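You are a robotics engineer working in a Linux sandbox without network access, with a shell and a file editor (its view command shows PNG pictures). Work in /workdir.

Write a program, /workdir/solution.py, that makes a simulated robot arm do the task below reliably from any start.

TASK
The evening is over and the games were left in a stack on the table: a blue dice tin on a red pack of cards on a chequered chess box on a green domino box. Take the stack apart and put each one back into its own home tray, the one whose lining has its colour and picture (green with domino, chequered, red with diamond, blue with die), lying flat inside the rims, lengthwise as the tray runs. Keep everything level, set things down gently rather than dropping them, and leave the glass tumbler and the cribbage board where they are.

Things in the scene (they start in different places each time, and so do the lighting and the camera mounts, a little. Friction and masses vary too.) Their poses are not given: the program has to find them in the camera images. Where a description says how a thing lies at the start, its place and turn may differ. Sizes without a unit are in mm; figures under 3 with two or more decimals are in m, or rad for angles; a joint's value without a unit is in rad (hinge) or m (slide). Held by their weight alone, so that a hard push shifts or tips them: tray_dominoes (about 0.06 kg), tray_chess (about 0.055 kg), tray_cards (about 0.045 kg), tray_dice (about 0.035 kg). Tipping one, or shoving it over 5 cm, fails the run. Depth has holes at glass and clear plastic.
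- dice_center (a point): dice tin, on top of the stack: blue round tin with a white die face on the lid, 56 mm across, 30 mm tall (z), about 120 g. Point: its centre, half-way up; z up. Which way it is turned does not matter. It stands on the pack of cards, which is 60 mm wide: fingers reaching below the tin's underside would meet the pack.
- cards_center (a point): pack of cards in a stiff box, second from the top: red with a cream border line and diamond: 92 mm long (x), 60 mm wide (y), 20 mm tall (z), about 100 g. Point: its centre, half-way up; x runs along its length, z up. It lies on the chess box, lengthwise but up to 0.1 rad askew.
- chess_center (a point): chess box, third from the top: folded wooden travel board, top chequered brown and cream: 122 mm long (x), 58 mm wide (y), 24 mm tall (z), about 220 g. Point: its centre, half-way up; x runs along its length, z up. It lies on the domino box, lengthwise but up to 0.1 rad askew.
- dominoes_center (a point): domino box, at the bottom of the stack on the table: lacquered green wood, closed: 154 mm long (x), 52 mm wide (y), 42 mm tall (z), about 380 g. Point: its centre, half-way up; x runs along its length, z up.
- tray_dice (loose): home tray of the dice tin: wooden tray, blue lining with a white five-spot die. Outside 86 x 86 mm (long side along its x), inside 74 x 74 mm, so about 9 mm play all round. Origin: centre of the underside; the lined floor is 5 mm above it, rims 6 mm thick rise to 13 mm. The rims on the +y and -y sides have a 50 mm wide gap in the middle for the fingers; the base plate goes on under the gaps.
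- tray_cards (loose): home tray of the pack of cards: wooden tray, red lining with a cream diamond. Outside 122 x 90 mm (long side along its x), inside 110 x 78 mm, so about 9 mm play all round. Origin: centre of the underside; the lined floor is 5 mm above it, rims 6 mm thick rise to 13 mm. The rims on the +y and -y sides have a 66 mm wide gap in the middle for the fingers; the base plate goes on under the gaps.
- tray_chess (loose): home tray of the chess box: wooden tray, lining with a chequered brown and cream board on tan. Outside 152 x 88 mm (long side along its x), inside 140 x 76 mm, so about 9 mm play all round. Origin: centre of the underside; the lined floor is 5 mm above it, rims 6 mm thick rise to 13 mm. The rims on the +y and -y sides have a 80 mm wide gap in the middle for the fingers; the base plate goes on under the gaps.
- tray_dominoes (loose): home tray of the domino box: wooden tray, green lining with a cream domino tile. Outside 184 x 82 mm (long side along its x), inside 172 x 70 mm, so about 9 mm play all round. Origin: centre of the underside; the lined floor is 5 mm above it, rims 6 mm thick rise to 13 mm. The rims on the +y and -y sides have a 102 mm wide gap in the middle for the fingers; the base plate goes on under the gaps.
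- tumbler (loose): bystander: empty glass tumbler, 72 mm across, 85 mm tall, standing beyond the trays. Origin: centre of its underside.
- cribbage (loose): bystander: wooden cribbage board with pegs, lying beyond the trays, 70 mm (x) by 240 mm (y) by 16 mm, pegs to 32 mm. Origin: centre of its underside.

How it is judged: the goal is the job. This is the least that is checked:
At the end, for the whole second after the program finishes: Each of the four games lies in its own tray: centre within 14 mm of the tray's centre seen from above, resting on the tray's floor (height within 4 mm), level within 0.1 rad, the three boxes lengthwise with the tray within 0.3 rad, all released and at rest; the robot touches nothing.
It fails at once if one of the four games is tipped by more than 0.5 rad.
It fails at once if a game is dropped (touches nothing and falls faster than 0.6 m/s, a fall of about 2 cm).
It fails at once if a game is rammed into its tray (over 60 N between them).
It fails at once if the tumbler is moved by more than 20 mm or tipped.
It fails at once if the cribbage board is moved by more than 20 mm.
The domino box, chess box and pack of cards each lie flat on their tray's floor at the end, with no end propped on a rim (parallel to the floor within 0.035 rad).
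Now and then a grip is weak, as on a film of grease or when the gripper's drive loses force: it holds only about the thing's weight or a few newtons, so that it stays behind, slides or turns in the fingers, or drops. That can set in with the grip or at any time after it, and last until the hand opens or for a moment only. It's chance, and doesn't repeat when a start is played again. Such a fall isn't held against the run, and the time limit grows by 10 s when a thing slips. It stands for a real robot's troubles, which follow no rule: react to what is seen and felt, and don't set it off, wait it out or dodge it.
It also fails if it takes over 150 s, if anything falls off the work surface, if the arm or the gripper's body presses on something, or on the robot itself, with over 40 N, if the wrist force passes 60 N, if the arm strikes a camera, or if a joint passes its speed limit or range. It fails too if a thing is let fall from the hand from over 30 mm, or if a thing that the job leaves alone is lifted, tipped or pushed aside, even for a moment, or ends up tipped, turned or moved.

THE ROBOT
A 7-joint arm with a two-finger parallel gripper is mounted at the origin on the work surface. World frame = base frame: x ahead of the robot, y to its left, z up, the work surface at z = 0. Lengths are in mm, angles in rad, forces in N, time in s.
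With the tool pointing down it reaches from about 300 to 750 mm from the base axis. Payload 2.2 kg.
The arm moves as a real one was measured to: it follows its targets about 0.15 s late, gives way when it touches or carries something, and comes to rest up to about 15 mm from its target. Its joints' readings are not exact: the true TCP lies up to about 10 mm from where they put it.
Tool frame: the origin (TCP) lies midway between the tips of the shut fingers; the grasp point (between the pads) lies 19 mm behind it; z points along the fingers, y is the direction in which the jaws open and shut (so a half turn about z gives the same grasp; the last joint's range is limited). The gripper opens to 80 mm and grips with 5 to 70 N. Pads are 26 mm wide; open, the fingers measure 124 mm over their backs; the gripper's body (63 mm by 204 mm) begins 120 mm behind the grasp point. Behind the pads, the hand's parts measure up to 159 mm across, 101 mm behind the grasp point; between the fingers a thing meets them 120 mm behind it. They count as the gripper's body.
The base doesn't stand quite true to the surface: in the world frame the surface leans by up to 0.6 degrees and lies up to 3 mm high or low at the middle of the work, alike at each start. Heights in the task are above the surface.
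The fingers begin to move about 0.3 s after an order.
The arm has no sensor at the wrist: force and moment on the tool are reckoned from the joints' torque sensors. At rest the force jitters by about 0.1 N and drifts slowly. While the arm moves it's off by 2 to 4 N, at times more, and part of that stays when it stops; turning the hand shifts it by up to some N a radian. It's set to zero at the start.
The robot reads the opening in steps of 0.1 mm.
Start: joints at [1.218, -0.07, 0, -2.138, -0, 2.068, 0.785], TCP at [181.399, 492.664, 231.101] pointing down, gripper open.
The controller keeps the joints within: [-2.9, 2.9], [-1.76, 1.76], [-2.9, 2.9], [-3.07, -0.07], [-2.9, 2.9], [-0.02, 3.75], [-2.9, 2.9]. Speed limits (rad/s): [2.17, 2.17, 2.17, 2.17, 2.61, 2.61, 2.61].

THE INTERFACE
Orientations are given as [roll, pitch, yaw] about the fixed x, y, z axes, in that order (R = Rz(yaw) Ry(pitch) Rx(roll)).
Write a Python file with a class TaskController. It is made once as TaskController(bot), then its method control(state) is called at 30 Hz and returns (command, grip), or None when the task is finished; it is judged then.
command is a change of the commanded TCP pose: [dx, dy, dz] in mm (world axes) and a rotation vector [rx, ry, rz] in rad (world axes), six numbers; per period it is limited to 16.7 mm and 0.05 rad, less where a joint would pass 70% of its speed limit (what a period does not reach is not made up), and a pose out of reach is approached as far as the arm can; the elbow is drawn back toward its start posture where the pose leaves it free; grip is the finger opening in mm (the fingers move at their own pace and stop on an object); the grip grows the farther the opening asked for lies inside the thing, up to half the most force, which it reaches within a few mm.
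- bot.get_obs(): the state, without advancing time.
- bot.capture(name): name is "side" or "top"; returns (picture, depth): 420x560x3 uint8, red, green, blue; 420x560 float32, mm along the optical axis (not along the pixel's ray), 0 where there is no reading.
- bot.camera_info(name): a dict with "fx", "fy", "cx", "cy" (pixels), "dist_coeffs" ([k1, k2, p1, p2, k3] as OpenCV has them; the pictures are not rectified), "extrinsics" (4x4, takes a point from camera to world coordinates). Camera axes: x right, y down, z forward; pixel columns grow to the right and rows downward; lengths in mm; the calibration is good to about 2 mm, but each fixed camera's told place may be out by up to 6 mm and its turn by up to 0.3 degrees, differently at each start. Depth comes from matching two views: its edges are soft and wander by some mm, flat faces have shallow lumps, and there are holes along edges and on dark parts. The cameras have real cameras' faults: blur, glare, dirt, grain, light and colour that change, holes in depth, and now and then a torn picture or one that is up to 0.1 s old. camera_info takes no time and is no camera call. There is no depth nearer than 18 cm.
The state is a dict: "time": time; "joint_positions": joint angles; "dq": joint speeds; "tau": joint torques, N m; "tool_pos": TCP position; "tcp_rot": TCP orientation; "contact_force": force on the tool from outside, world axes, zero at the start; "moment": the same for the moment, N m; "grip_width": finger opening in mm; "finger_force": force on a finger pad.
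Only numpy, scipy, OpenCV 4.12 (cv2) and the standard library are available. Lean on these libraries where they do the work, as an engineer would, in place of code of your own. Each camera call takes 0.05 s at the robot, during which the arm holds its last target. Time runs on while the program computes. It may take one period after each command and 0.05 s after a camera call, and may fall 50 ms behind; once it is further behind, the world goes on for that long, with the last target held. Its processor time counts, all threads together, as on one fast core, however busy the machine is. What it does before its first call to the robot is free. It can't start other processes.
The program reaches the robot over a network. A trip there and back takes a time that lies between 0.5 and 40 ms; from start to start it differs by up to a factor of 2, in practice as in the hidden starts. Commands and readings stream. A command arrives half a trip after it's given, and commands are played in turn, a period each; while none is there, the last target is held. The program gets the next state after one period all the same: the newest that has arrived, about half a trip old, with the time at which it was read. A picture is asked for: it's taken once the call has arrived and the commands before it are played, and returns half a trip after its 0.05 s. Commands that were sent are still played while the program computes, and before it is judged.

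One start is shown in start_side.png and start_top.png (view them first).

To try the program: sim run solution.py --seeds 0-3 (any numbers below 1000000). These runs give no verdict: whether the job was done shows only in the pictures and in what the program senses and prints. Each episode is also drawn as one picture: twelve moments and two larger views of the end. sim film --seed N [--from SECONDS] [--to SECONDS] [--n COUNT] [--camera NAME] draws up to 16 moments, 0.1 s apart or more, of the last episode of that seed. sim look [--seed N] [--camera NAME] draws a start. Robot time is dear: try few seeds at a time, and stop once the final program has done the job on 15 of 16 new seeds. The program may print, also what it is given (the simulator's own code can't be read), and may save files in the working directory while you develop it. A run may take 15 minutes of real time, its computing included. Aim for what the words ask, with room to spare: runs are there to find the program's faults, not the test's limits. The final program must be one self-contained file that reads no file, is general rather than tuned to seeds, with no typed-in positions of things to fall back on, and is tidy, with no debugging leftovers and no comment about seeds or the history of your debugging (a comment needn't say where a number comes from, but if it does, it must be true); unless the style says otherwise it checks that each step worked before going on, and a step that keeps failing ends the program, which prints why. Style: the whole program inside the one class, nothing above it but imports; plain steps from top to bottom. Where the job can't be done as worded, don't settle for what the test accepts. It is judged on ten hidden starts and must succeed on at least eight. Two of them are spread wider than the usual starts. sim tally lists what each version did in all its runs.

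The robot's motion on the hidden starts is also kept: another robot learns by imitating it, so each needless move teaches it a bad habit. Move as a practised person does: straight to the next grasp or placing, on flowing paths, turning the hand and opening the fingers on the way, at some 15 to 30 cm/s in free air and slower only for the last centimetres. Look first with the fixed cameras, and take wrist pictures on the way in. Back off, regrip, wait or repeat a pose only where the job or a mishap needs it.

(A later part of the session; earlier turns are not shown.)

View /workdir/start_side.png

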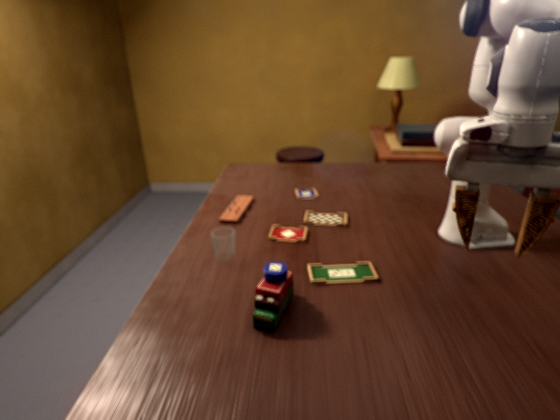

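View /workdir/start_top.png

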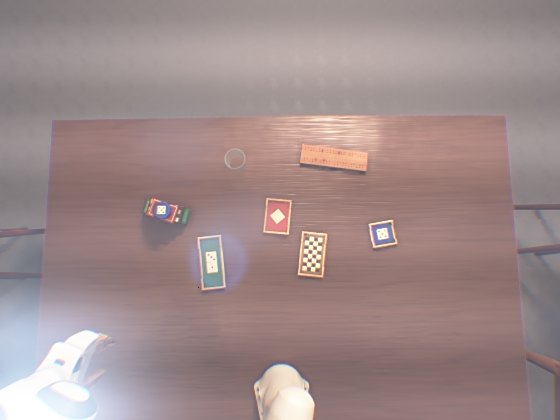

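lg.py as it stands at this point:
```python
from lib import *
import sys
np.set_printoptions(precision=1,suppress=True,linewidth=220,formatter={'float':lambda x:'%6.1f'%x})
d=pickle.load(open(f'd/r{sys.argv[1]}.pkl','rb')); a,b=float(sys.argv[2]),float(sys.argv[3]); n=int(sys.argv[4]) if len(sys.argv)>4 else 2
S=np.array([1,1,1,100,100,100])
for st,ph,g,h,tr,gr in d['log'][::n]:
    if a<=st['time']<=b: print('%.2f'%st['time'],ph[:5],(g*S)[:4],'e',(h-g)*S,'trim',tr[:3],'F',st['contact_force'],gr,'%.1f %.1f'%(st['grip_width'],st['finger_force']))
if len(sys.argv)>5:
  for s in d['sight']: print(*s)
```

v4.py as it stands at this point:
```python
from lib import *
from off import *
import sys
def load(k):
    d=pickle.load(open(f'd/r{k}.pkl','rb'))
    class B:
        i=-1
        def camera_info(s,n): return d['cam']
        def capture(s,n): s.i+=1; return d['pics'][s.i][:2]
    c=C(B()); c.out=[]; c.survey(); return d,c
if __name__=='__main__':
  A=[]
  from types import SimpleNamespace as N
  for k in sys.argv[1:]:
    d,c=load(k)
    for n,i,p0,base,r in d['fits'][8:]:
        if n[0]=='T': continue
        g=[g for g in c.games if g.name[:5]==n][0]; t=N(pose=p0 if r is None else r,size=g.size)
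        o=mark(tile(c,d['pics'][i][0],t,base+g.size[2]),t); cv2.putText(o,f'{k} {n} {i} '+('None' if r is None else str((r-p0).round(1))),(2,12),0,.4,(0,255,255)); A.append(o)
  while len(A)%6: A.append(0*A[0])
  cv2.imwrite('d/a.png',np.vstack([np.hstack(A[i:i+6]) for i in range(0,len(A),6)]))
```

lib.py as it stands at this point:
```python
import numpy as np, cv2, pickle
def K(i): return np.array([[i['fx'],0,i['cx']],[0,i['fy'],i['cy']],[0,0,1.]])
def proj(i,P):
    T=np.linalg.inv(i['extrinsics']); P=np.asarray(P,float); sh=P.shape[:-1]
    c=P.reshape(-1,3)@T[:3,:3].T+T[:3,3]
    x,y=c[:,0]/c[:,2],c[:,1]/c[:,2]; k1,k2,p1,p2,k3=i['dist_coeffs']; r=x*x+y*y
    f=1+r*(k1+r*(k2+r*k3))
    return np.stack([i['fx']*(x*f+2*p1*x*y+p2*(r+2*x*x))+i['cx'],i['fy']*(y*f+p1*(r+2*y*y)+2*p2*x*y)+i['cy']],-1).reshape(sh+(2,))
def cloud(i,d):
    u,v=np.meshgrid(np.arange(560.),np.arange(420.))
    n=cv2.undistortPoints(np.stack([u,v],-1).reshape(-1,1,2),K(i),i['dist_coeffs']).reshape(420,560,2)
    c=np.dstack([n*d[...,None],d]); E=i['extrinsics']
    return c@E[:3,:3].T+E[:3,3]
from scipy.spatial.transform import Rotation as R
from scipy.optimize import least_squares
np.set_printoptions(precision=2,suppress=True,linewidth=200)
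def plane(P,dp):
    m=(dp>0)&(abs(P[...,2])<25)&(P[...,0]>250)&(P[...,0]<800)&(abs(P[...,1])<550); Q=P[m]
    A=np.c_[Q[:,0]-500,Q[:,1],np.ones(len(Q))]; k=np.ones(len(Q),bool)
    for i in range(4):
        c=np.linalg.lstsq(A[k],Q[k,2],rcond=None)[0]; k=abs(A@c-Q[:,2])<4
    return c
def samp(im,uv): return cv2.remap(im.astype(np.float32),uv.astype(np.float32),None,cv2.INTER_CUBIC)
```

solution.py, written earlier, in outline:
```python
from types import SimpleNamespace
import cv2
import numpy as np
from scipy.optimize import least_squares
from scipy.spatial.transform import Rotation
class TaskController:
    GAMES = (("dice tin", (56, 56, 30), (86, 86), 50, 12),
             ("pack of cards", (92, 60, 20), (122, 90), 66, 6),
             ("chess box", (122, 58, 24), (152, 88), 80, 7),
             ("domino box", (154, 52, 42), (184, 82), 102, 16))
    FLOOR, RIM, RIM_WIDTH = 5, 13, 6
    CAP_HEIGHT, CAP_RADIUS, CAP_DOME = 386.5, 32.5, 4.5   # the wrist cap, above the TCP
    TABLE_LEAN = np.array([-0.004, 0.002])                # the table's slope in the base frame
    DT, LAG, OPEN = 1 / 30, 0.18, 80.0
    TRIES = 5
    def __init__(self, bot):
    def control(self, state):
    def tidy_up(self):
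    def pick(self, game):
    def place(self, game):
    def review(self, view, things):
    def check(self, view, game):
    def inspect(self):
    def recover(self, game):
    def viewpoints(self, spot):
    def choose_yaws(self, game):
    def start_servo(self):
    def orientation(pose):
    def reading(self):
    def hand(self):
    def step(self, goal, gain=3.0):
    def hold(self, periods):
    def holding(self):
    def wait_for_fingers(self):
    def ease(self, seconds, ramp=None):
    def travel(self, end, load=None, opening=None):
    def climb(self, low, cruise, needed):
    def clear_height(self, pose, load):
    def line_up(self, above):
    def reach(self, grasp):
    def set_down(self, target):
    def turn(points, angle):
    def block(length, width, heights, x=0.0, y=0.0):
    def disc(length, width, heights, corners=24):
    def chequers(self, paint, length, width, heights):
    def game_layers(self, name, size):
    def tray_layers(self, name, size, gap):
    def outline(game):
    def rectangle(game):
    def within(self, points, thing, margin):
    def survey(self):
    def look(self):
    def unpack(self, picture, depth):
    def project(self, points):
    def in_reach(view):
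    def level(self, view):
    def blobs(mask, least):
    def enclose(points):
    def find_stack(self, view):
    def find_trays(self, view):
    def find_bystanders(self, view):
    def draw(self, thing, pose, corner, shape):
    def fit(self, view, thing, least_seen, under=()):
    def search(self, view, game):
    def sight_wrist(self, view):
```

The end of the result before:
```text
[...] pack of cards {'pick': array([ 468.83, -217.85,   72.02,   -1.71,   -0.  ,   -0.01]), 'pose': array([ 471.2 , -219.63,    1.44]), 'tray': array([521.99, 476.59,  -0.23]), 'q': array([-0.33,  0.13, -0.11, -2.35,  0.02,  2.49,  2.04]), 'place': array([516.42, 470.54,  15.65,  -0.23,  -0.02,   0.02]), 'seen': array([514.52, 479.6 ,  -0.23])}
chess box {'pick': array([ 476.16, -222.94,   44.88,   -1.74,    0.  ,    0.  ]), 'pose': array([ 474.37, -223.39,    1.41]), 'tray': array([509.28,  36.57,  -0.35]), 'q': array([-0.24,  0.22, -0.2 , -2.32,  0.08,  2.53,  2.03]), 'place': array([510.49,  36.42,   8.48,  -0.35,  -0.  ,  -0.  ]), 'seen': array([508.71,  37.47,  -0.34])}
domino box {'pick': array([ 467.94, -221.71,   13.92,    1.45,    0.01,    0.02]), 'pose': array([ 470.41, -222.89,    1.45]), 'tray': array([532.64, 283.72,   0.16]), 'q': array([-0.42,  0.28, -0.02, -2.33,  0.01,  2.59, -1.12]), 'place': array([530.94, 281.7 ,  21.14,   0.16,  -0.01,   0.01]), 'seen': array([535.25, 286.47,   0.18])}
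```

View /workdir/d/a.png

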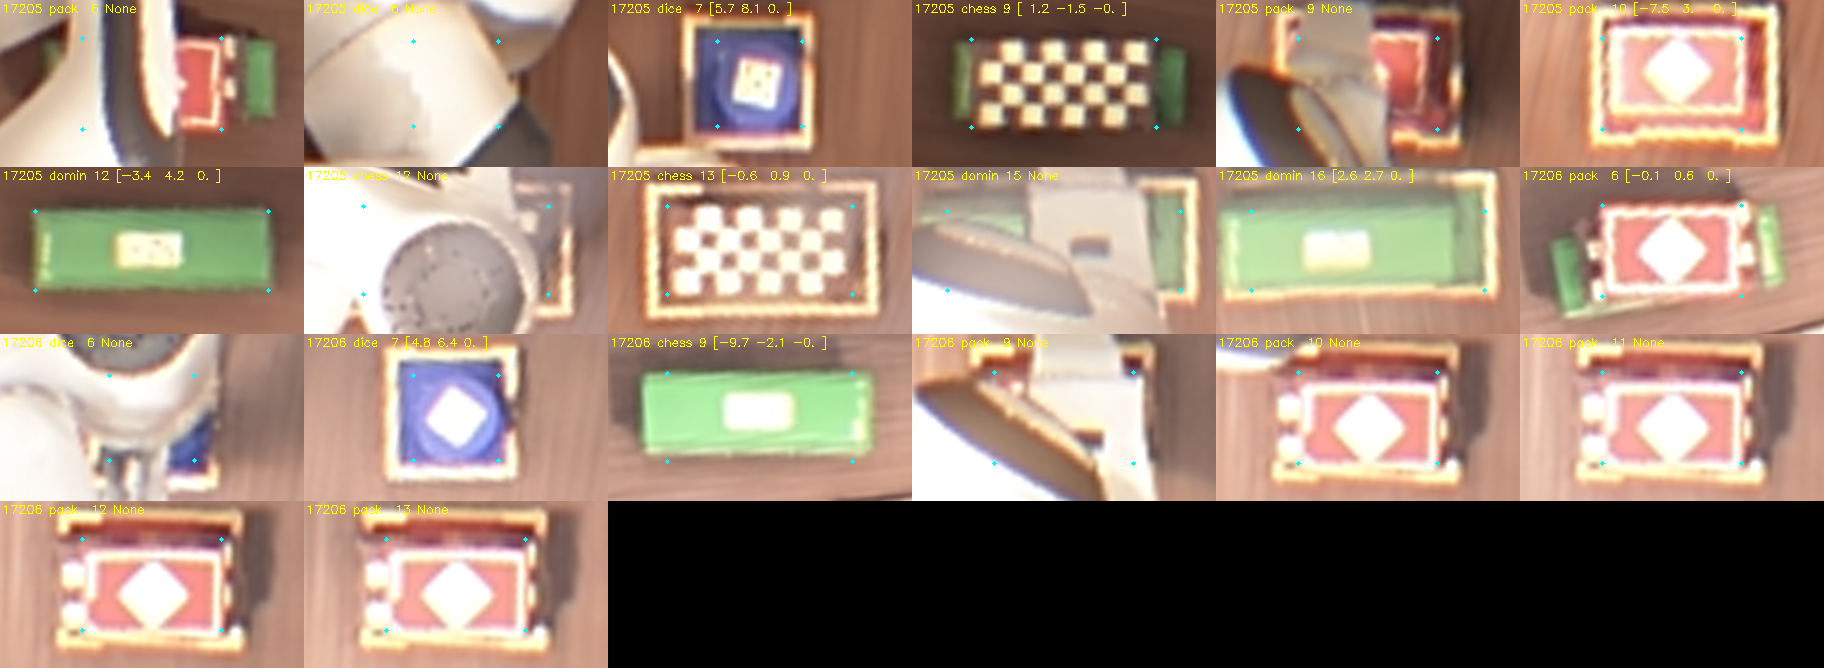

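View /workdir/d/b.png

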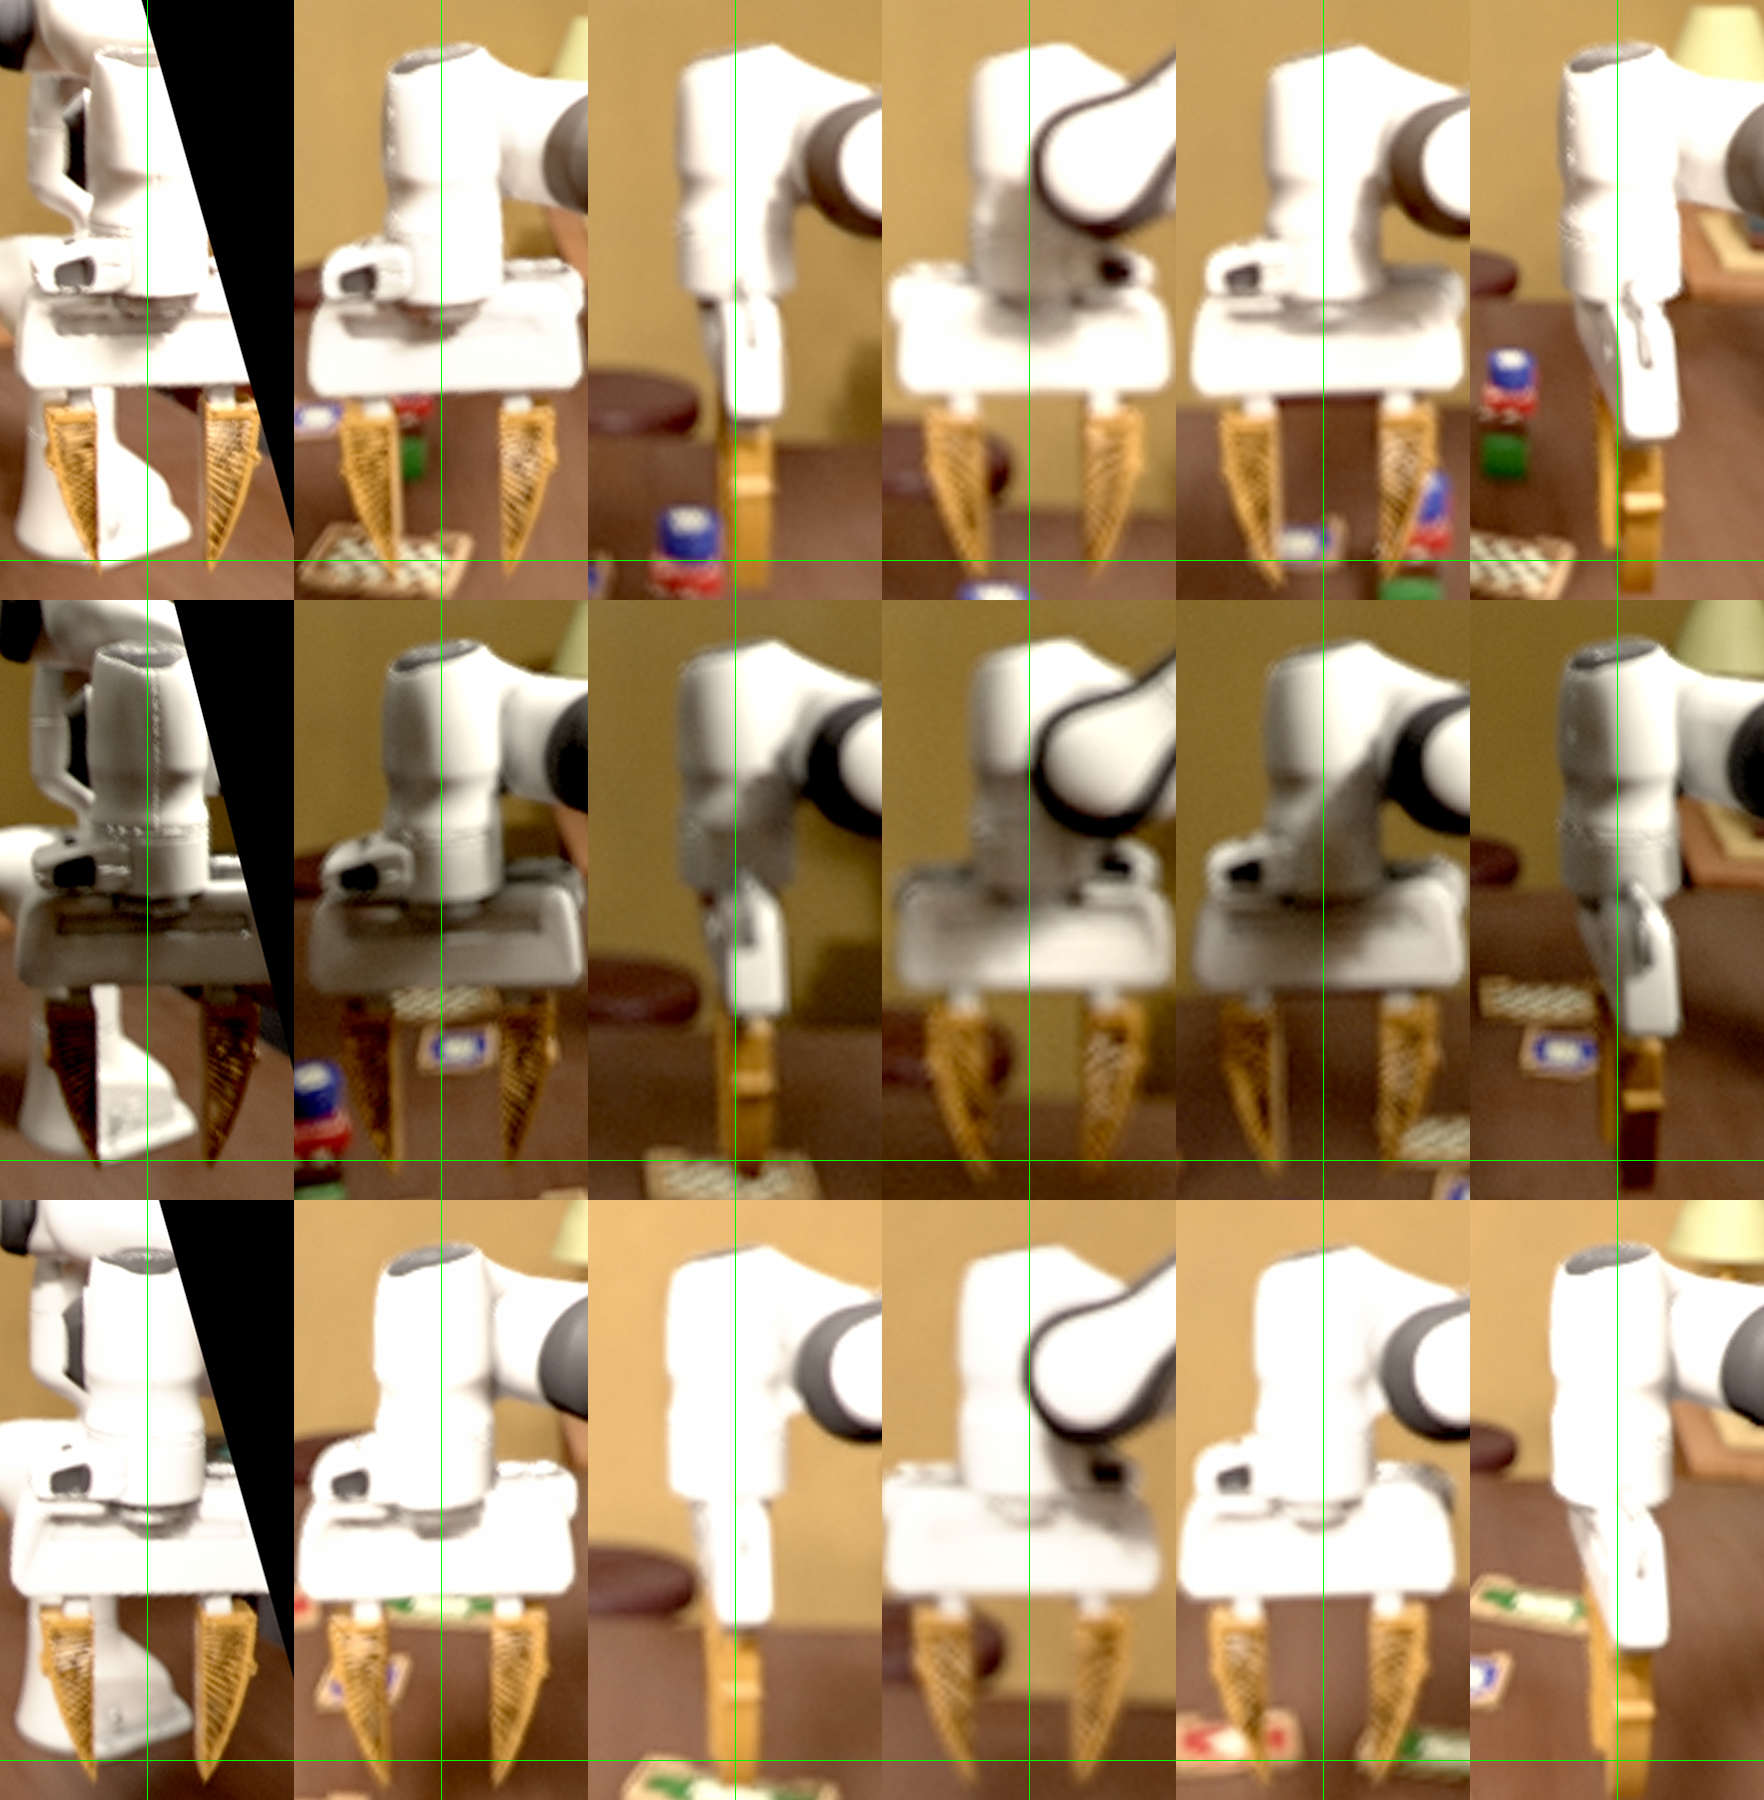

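```bash
cd /workdir; python3 lg.py 17205 7.6 9.7 3; echo; python3 lg.py 17205 16 18.6 3; echo;python3 lg.py 17205 33.5 36 3; python3 lg.py 17205 40 43 3;  cat > v6.py <<'E'
from v4 import *
A=[]
for k,ii in ((17205,(0,7,10,13,16)),(17206,(0,7,10,11,12))):
    d,c=load(k)
    for i in ii: A.append(np.vstack([mark(tile(c,d['pics'][i][0],g.tray,13),g.tray) for g in c.games]))
cv2.imwrite('d/a.png',np.vstack([np.hstack(A[:5]),np.hstack(A[5:])]))
E
python3 v6.py
```

View /workdir/d/a.png

```text
7.65 line_ [ 589.5 -348.1   39.0   -5.5] e [   3.4   -4.6   -3.8   -0.8   -1.8   -0.9] trim [   0.1    3.8    5.0] F [   4.6   -3.7   -2.6] 44 53.3 35.0
7.75 line_ [ 589.5 -348.1   39.0   -5.5] e [   3.5   -2.9   -2.8   -0.7   -1.2   -0.7] trim [  -0.9    4.8    6.0] F [   4.7   -3.3   -2.9] 44 53.3 35.0
7.85 set_d [ 589.5 -348.1   38.5   -5.5] e [   2.9   -1.3   -1.4   -0.6   -0.5   -0.5] trim [  -1.9    5.4    6.6] F [   4.9   -3.5   -2.4] 44 53.3 35.0
7.95 set_d [ 589.5 -348.1   34.0   -5.5] e [   2.0   -0.1    4.0   -0.4    0.2   -0.4] trim [  -2.6    5.5    7.0] F [   4.5   -3.7   -2.5] 44 53.3 35.0
8.05 set_d [ 589.5 -348.1   28.3   -5.5] e [   1.5    0.7   10.0   -0.4    0.7   -0.3] trim [  -3.1    5.4    7.1] F [   4.8   -3.6   -1.7] 44 53.3 35.0
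8.15 set_d [ 589.5 -348.1   24.3   -5.5] e [   1.0    1.8   13.2   -0.3    1.1   -0.3] trim [  -3.4    4.9    6.2] F [   4.8   -3.7   -1.3] 44 53.3 35.0
8.25 set_d [ 589.5 -348.1   21.8   -5.5] e [  -0.3    3.4   13.0   -0.3    1.6    0.0] trim [  -3.3    4.1    4.3] F [   3.5   -4.5   -0.4] 44 53.3 35.0
8.35 set_d [ 589.5 -348.1   19.8   -5.5] e [  -2.4    5.0   10.0   -0.2    2.1    0.6] trim [  -2.8    2.7    2.4] F [   3.4   -4.7   -0.4] 44 53.3 35.0
8.45 set_d [ 589.5 -348.1   17.8   -5.5] e [  -4.7    5.8    6.7    0.0    2.4    1.4] trim [  -1.6    1.1    1.1] F [   3.3   -3.7   -0.8] 44 53.3 35.0
8.55 set_d [ 589.5 -348.1   15.8   -5.5] e [  -6.5    6.0    4.6    0.3    2.4    2.0] trim [   0.2   -0.7    0.6] F [   3.5   -3.1   -1.5] 44 53.3 35.0
8.65 set_d [ 589.5 -348.1   13.8   -5.5] e [  -6.0    4.7    3.8    0.6    1.9    1.9] trim [   2.1   -2.3    0.5] F [   3.1   -3.8   -1.3] 44 53.3 35.0
8.75 set_d [ 589.5 -348.1   11.8   -5.5] e [  -4.2    2.9    3.7    0.9    1.3    1.4] trim [   3.5   -3.4    0.5] F [   3.4   -3.2   -1.8] 44 53.3 35.0
8.85 set_d [ 589.5 -348.1    9.8   -5.5] e [  -2.2    1.3    4.0    1.2    0.7    0.8] trim [   4.2   -3.8    0.5] F [   2.0   -2.2    4.5] 44 53.3 35.0
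8.95 set_d [ 589.5 -348.1    7.8   -5.5] e [  -0.4    0.1    5.9    1.3    0.2    0.2] trim [   4.2   -3.8    0.3] F [   2.1   -3.4    1.3] 44 53.3 35.0
9.12 wait_ [ 589.5 -348.1   10.8   -5.5] e [   0.8   -0.7    2.8    1.6   -0.0   -0.1] trim [   4.2   -3.8    0.3] F [   1.5   -3.6    3.0] 74 53.3 35.0
9.22 wait_ [ 589.5 -348.1   10.8   -5.5] e [   0.9   -0.8    2.7    1.6   -0.1   -0.2] trim [   4.2   -3.8    0.3] F [   1.4   -3.5    3.3] 74 53.3 35.0
9.32 wait_ [ 589.5 -348.1   10.8   -5.5] e [   1.0   -0.8    2.7    1.7   -0.1   -0.2] trim [   4.2   -3.8    0.3] F [   1.6   -3.4    3.4] 74 53.8 16.4
9.42 wait_ [ 589.5 -348.1   10.8   -5.5] e [   1.0   -0.8    2.4    1.8   -0.0   -0.2] trim [   4.2   -3.8    0.3] F [   2.3   -4.2   -0.2] 74 61.0 0.0
9.52 trave [ 589.5 -348.1   10.8   -5.6] e [   1.0   -0.8    2.1    1.9   -0.0   -0.2] trim [   4.2   -3.7    0.2] F [   2.8   -4.4   -0.4] 74 70.6 0.0
9.62 trave [ 589.5 -348.1   12.6   -5.6] e [   0.9   -0.9   -0.3    2.0    0.0   -0.2] trim [   3.9   -3.5   -0.2] F [   2.6   -4.5   -0.2] 74 73.6 0.0

16.09 trave [ 520.6  457.4   56.4  -27.4] e [ -11.9  -39.0   31.2  -12.2    2.6   -1.9] trim [   0.0   -0.0    0.0] F [   2.8   -4.4   -0.2] 48 57.8 35.0
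16.19 trave [ 521.5  469.3   43.0  -24.8] e [ -12.6  -27.9   33.3   -9.7    2.6   -1.5] trim [   0.0   -0.0    0.0] F [   4.2   -5.5   -0.2] 48 57.8 35.0
16.29 trave [ 521.9  475.3   34.9  -23.6] e [ -12.0  -16.7   24.0   -7.0    2.5   -0.9] trim [   0.0   -0.0    0.0] F [   2.6   -4.4   -1.0] 48 57.8 35.0
16.39 trave [ 522.0  476.6   33.0  -23.3] e [ -10.4   -7.0    8.0   -4.5    2.0   -0.3] trim [   0.0   -0.0    0.0] F [   2.9   -4.7   -2.4] 48 57.8 35.0
16.49 line_ [ 522.0  476.6   33.0  -23.3] e [  -7.6   -0.5   -4.0   -2.8    1.8   -0.0] trim [   0.4   -0.0    0.3] F [   4.2   -3.9   -3.4] 48 57.8 35.0
16.66 line_ [ 522.0  476.6   33.0  -23.3] e [   0.3    3.7   -7.6   -1.6    1.6   -0.9] trim [   1.5   -0.5    2.1] F [   2.6   -4.4   -2.0] 48 57.8 35.0
16.76 line_ [ 522.0  476.6   33.0  -23.3] e [   4.6    5.6   -6.6   -1.1    1.2   -1.3] trim [   1.2   -1.1    3.3] F [   3.0   -3.9   -2.3] 48 57.8 35.0
16.86 line_ [ 522.0  476.6   33.0  -23.3] e [   5.2    4.9   -5.0   -0.6    0.7   -1.3] trim [   0.1   -2.1    4.3] F [   3.3   -3.9   -2.5] 48 57.8 35.0
16.96 line_ [ 522.0  476.6   33.0  -23.3] e [   5.0    2.7   -3.7   -0.1    0.1   -1.2] trim [  -1.4   -3.1    5.5] F [   3.4   -5.5   -2.6] 48 57.8 35.0
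17.06 line_ [ 522.0  476.6   33.0  -23.3] e [   4.4    1.2   -2.3    0.2   -0.4   -1.0] trim [  -2.8   -3.5    6.4] F [   4.0   -4.6   -1.5] 48 57.8 35.0
17.16 set_d [ 522.0  476.6   32.5  -23.3] e [   3.4    0.5   -0.5    0.3   -0.6   -0.7] trim [  -3.9   -3.8    6.8] F [   3.6   -4.7   -1.5] 48 57.8 35.0
17.26 set_d [ 522.0  476.6   28.0  -23.3] e [   2.5    0.5    5.1    0.4   -0.6   -0.3] trim [  -4.8   -3.9    6.8] F [   3.6   -5.0   -1.8] 48 57.8 35.0
17.36 set_d [ 522.0  476.6   22.3  -23.3] e [   1.7    0.6   10.9    0.4   -0.6   -0.1] trim [  -5.3   -4.1    6.6] F [   3.8   -5.0   -1.7] 48 57.8 35.0
17.46 set_d [ 522.0  476.6   18.3  -23.3] e [   0.1   -0.8   12.7    0.3   -0.8    0.3] trim [  -5.5   -4.0    5.7] F [   3.3   -6.0   -1.3] 48 57.8 35.0
17.56 set_d [ 522.0  476.6   15.8  -23.3] e [  -2.9   -3.8   11.2    0.2   -1.5    1.0] trim [  -4.9   -3.2    4.2] F [   2.7   -5.8   -2.9] 48 57.8 35.0
17.66 set_d [ 522.0  476.6   13.8  -23.3] e [  -5.6   -6.5    8.9    0.1   -2.1    1.6] trim [  -3.5   -1.5    2.7] F [   2.1   -5.6   -2.8] 48 57.8 35.0
17.76 set_d [ 522.0  476.6   11.8  -23.3] e [  -6.8   -7.6    7.3   -0.0   -2.4    2.0] trim [  -1.5    0.7    1.4] F [   2.1   -4.0   -1.7] 48 57.8 35.0
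17.86 set_d [ 522.0  476.6    9.8  -23.3] e [  -6.1   -6.5    6.3   -0.1   -2.1    1.7] trim [   0.4    2.8    0.5] F [   1.9   -4.0    0.7] 48 57.8 35.0
18.03 wait_ [ 522.0  476.6   12.8  -23.3] e [  -3.3   -3.6    3.2   -0.1   -1.2    0.9] trim [   0.4    2.8    0.5] F [   3.5   -5.2    2.6] 78 57.8 35.0
18.13 wait_ [ 522.0  476.6   12.8  -23.3] e [  -2.6   -2.7    2.5   -0.0   -0.9    0.7] trim [   0.4    2.8    0.5] F [   4.0   -4.3   -0.6] 78 57.8 35.0
18.23 wait_ [ 522.0  476.6   12.8  -23.3] e [  -2.4   -2.4    0.5   -0.0   -0.7    0.7] trim [   0.4    2.8    0.5] F [   3.1   -5.1   -1.3] 78 58.7 13.1
18.33 wait_ [ 522.0  476.6   12.8  -23.3] e [  -2.2   -2.2   -0.4   -0.1   -0.6    0.6] trim [   0.4    2.8    0.5] F [   3.7   -5.6   -0.7] 78 66.3 0.0
18.43 trave [ 522.0  476.5   12.8  -23.3] e [  -1.4   -0.9   -0.2   -0.0   -0.5    0.6] trim [   0.6    3.0    0.6] F [   3.5   -5.7    0.1] 78 75.3 0.0
18.53 trave [ 522.0  476.5   14.7  -23.3] e [  -1.5   -0.7   -2.3   -0.0   -0.5    0.6] trim [   1.3    3.5    0.7] F [   3.7   -5.6    0.3] 78 77.7 0.0

33.52 trave [ 528.9  253.3   59.4   23.5] e [  -9.8  -39.8    0.7   17.1    2.4   -2.3] trim [   0.1   -0.0    0.1] F [   2.2   -1.5   -4.6] 40 50.5 34.8
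33.62 trave [ 530.9  269.3   53.6   19.4] e [  -9.2  -29.4    6.3   14.6    2.6   -2.1] trim [   0.1   -0.0    0.1] F [   3.2   -1.2   -4.4] 40 50.5 34.8
33.72 trave [ 532.1  279.1   47.2   16.9] e [  -8.7  -17.3   10.8   11.4    2.8   -1.9] trim [   0.1   -0.0    0.0] F [   3.1   -1.0   -3.9] 40 50.5 34.8
33.82 trave [ 532.6  283.3   43.5   15.8] e [  -7.8   -6.5    9.1    7.9    2.8   -1.6] trim [   0.1   -0.0    0.0] F [   3.5   -1.4   -2.5] 40 50.5 34.8
33.92 line_ [ 532.6  283.7   43.0   15.7] e [  -7.0    0.8    1.5    4.8    2.5   -1.0] trim [   0.2   -0.1    0.1] F [   2.2   -2.8   -2.8] 40 50.5 34.8
34.02 line_ [ 532.6  283.7   43.0   15.7] e [  -5.8    3.1   -5.1    3.0    2.1   -0.4] trim [   1.4   -0.8    0.9] F [   2.6   -2.4   -4.7] 40 50.5 34.8
34.18 set_d [ 532.6  283.7   42.5   15.7] e [  -2.3    1.5   -6.0    1.6    1.8   -0.6] trim [   2.3   -1.5    3.0] F [   2.7   -2.5   -4.2] 40 50.5 34.8
34.28 set_d [ 532.6  283.7   38.0   15.7] e [   0.1    1.1    0.5    1.1    1.7   -0.8] trim [   2.2   -1.9    4.6] F [   3.0   -2.8   -4.5] 40 50.5 34.8
34.38 set_d [ 532.6  283.7   32.3   15.7] e [   0.9    1.2    7.7    0.6    1.4   -0.7] trim [   2.0   -2.3    5.4] F [   4.0   -3.3   -4.4] 40 50.5 34.8
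34.48 set_d [ 532.6  283.7   28.3   15.7] e [  -0.0    0.9   10.8    0.2    0.9   -0.4] trim [   1.9   -2.5    5.1] F [   3.6   -3.2   -3.3] 40 50.5 34.8
34.58 set_d [ 532.6  283.7   25.8   15.7] e [  -1.9    0.1    9.3   -0.0    0.4    0.0] trim [   2.1   -2.5    4.1] F [   3.8   -2.5   -2.9] 40 50.5 34.8
34.68 set_d [ 532.6  283.7   23.8   15.7] e [  -3.7   -1.0    5.8   -0.2   -0.2    0.7] trim [   3.0   -2.3    3.3] F [   3.2   -1.6   -2.1] 40 50.5 34.8
34.78 set_d [ 532.6  283.7   21.8   15.7] e [  -4.2   -1.8    3.4   -0.2   -0.6    1.2] trim [   4.2   -1.8    3.2] F [   3.6   -2.9   -3.6] 40 50.5 34.8
34.88 set_d [ 532.6  283.7   19.8   15.7] e [  -3.7   -2.3    2.5   -0.3   -0.9    1.4] trim [   5.4   -1.2    3.5] F [   3.5   -2.9   -3.9] 40 50.5 34.8
34.98 set_d [ 532.6  283.7   17.8   15.7] e [  -2.5   -2.2    3.5   -0.3   -1.0    1.4] trim [   6.0   -0.7    3.6] F [   3.6   -2.7   -2.8] 40 50.5 34.9
35.08 set_d [ 532.6  283.7   15.8   15.7] e [  -1.8   -2.0    5.5   -0.3   -1.1    1.2] trim [   6.6   -0.1    3.3] F [   2.8   -3.1   -0.9] 40 50.5 34.9
35.18 set_d [ 532.6  283.7   13.8   15.7] e [  -1.7   -2.0    7.4   -0.2   -1.2    1.2] trim [   6.6   -0.1    3.3] F [   2.9   -2.5   -0.2] 40 50.5 34.9
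35.36 wait_ [ 532.6  283.7   16.1   15.7] e [  -1.7   -2.0    5.0   -0.1   -1.4    1.1] trim [   6.6   -0.1    3.3] F [   2.1   -2.9    2.8] 70 50.5 34.9
35.46 wait_ [ 532.6  283.7   16.1   15.7] e [  -1.5   -2.0    5.1   -0.1   -1.4    1.0] trim [   6.6   -0.1    3.3] F [   2.4   -2.9    0.7] 70 50.5 34.9
35.56 wait_ [ 532.6  283.7   16.1   15.7] e [  -1.4   -2.0    5.1   -0.1   -1.5    1.0] trim [   6.6   -0.1    3.3] F [   2.3   -3.0    0.8] 70 50.5 34.9
35.66 wait_ [ 532.6  283.7   16.1   15.7] e [  -1.1   -2.2    5.0   -0.1   -1.6    0.9] trim [   6.6   -0.1    3.3] F [   3.5   -2.9   -0.9] 70 55.9 0.0
35.76 wait_ [ 532.6  283.7   16.1   15.7] e [  -0.6   -2.9    4.7   -0.1   -1.7    0.8] trim [   6.6   -0.1    3.3] F [   3.1   -3.1   -0.6] 70 65.4 0.0
35.86 trave [ 532.6  283.7   16.6   15.7] e [   0.1   -3.7    4.2   -0.1   -1.8    0.7] trim [   6.7    0.8    1.9] F [   2.2   -3.2   -0.4] 70 69.4 0.0
35.96 trave [ 532.6  283.7   21.4   15.7] e [   0.3   -3.5   -0.7   -0.1   -1.8    0.6] trim [   6.8    1.8    0.6] F [   2.4   -3.1    0.2] 70 69.9 0.0
40.00 line_ [ 300.0    0.0   25.0    0.0] e [  -0.7    0.8    0.9    0.2    0.4    0.1] trim [   5.3   -1.6   -1.0] F [   3.3   -2.5    0.1] 0 0.5 0.0
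40.17 set_d [ 300.0    0.0   22.0    0.0] e [  -0.3    0.7    3.5    0.1    0.4    0.1] trim [   5.6   -1.9   -1.2] F [   3.3   -2.5   -0.1] 0 0.5 0.0
40.27 set_d [ 300.0    0.0   16.0    0.0] e [  -0.2    0.7    9.5    0.1    0.4    0.1] trim [   5.7   -2.1   -1.5] F [   3.0   -2.7    0.1] 0 0.5 0.0
40.37 set_d [ 300.0    0.0   10.5    0.0] e [   0.4    0.7   13.9    0.0    0.4   -0.1] trim [   5.7   -2.3   -2.2] F [   3.1   -2.4    0.6] 0 0.5 0.0
40.47 set_d [ 300.0    0.0    6.8    0.0] e [   1.1    0.6   13.8   -0.1    0.3   -0.3] trim [   5.2   -2.4   -3.4] F [   3.2   -1.9    1.1] 0 0.5 0.0
40.57 set_d [ 300.0    0.0    4.5    0.0] e [   0.7    0.2   10.2   -0.1    0.1   -0.2] trim [   4.8   -2.3   -4.6] F [   3.7   -1.9    0.4] 0 0.5 0.0
40.67 set_d [ 300.0    0.0    2.5    0.0] e [  -0.6   -0.2    5.6   -0.1   -0.1    0.1] trim [   4.8   -2.3   -5.4] F [   3.7   -1.9    1.2] 0 0.5 0.0
40.77 trave [ 300.0    0.0    3.4    0.0] e [  -0.8   -0.4    0.0   -0.0   -0.2    0.1] trim [   5.0   -2.2   -5.4] F [  -6.1   -1.8   28.3] 0 0.5 14.6
40.87 trave [ 300.0    0.0    5.2    0.0] e [  -0.5   -0.3   -1.6    0.0   -0.2    0.1] trim [   5.2   -2.1   -5.6] F [  -8.4   -2.1   24.8] 0 0.5 12.4
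40.97 trave [ 300.0    0.0   12.5    0.0] e [  -0.4   -0.3   -8.8    0.0   -0.2    0.0] trim [   5.3   -2.1   -6.0] F [  -8.4   -2.3   22.2] 0 0.5 11.0
41.07 trave [ 300.0    0.0   23.6    0.0] e [  -0.0   -0.3  -19.6    0.0   -0.2   -0.1] trim [   5.3   -2.0   -5.6] F [  -6.3   -2.5   15.1] 0 0.5 7.5
41.17 trave [ 300.0    0.0   33.9    0.0] e [   2.0   -0.2  -28.3   -0.0   -0.1   -0.6] trim [   4.8   -1.8   -4.1] F [   2.7   -2.8   -1.9] 0 0.5 0.0
41.27 trave [ 300.0    0.0   39.3    0.0] e [   6.7   -0.2  -28.6   -0.0   -0.1   -1.4] trim [   3.9   -1.5   -2.8] F [   3.0   -3.0   -1.3] 0 0.5 0.0
41.37 trave [ 300.0    0.0   40.0    0.0] e [   9.5   -0.2  -20.3   -0.0   -0.1   -1.2] trim [   2.8   -1.3   -1.5] F [   4.3   -3.3   -1.7] 0 0.5 0.0
41.47 trave [ 300.0    0.0   40.0    0.0] e [  10.1    0.1  -10.8   -0.0    0.0   -1.3] trim [   0.4   -1.2    1.2] F [   3.8   -3.1   -0.7] 0 0.5 0.0
```

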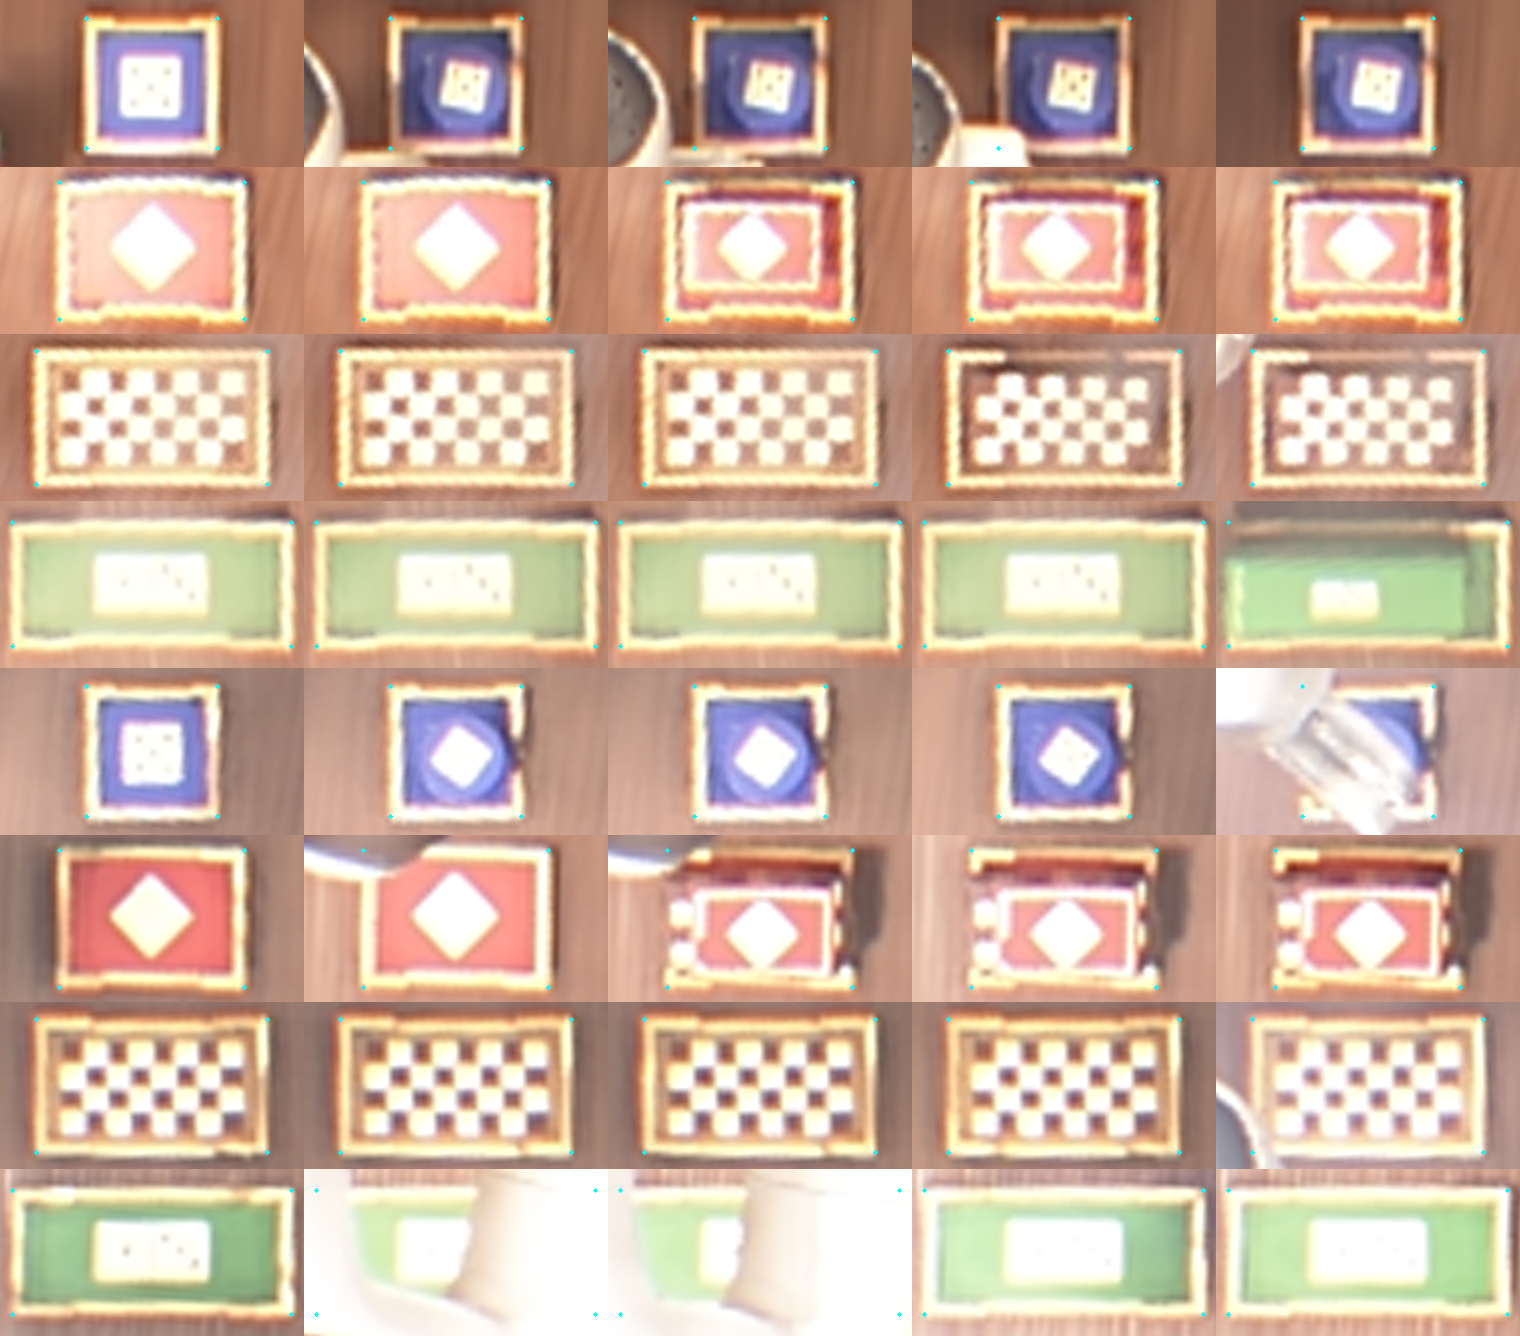

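```bash
cd /workdir; cat > dyn.py <<'E'
from lib import *
import solution
A_=[0,0,0,.0825,-.0825,0,.088]; D_=[.333,0,.316,0,.384,0,0]; AL=np.array([0,-1,1,1,-1,1,1])*np.pi/2
def frames(q):
    T=np.eye(4); F=[]
    for a,d,al,t in zip(A_,D_,AL,q):
        ca,sa,ct,st=np.cos(al),np.sin(al),np.cos(t),np.sin(t)
        T=T@np.array([[ct,-st,0,a],[st*ca,ct*ca,-sa,-sa*d],[st*sa,ct*sa,ca,ca*d],[0,0,0,1]]); F.append(T)
    return F
def jac(F,p): return np.array([np.r_[np.cross(T[:3,2],p-T[:3,3]),T[:3,2]] for T in F]).T
def plot(series,fn,W=1800,H=200):
    o=[]
    for t,ys,name in series:
        im=np.full((H,W,3),255,np.uint8); m=max(np.abs(y).max() for y in ys); cv2.line(im,(0,H//2),(W,H//2),(200,200,200))
        for y,c in zip(ys,[(0,0,0),(0,0,255),(255,0,0),(0,160,0)]): cv2.polylines(im,[np.c_[(t-t[0])/(t[-1]-t[0])*W,H/2-y/m*H*.48].astype(np.int32)],False,c,1,cv2.LINE_AA)
        cv2.putText(im,f'{name} {m:.4f}',(5,15),0,.5,(0,0,0)); o.append(im)
    cv2.imwrite(fn,np.vstack(o))
if __name__=='__main__':
    d=pickle.load(open('d/h4225.pkl','rb')); L=d['log']
    t=np.array([l[0]['time'] for l in L]); Q=np.array([l[0]['joint_positions'] for l in L]); V=np.array([l[0]['dq'] for l in L])
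    F=frames(Q[0]); print(np.linalg.inv(F[6])@np.r_[L[0][0]['tool_pos']/1e3,1]*1e3)
    M0=R.from_euler('xyz',L[0][0]['tcp_rot']); y0=L[0][0]['tcp_rot'][2]
    E=[]
    for l,q in zip(L,Q):
        F=frames(q); p=l[0]['tool_pos']/1e3
        Rd=R.from_euler('z',l[2]-y0)*M0
        # exact IK from the present joints
        qd=q.copy(); off=np.linalg.inv(F[6])@np.r_[p,1]; Ro=R.from_matrix(F[6][:3,:3]).inv()*R.from_euler('xyz',l[0]['tcp_rot'])
        for i in range(3):
            F=frames(qd); pp=(F[6]@off)[:3]; e=np.r_[l[1]/1e3-pp,(Rd*(R.from_matrix(F[6][:3,:3])*Ro).inv()).as_rotvec()]
            qd+=np.linalg.pinv(jac(F,pp))@e
        E.append(qd-q)
    E=np.array(E); S=[]
    for j in range(7):
        acc=np.gradient(V[:,j],t); X=np.c_[V[:,j],np.tanh(V[:,j]/.01),acc,np.ones(len(t))]; m=abs(V[:,j])>.015
        c=np.linalg.lstsq(X[m],E[m,j],rcond=None)[0]; print(j+1,np.round(c*1000,1),(E[m,j]-X[m]@c).std().round(4))
        S.append((t,[E[:,j]-c[0]*V[:,j]-c[2]*acc,c[1]*X[:,1],V[:,j]*.03],f'j{j+1}'))
    plot(S,'d/a.png')
E
python3 dyn.py
```

View /workdir/d/a.png

```text
[  -0.    -0.   312.3 1000. ]
1 [148.1  -2.7   9.8   2.6] 0.0074
2 [205.8  23.5  30.2  -3.3] 0.0087
3 [217.1  -0.7   7.2  -5. ] 0.0094
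4 [226.1  22.5  26.5  -0.2] 0.0103
5 [209.   19.2  16.1   4.4] 0.0045
6 [162.5  31.8  25.2 -11. ] 0.0172
7 [227.   24.7  22.    2.3] 0.0112
```

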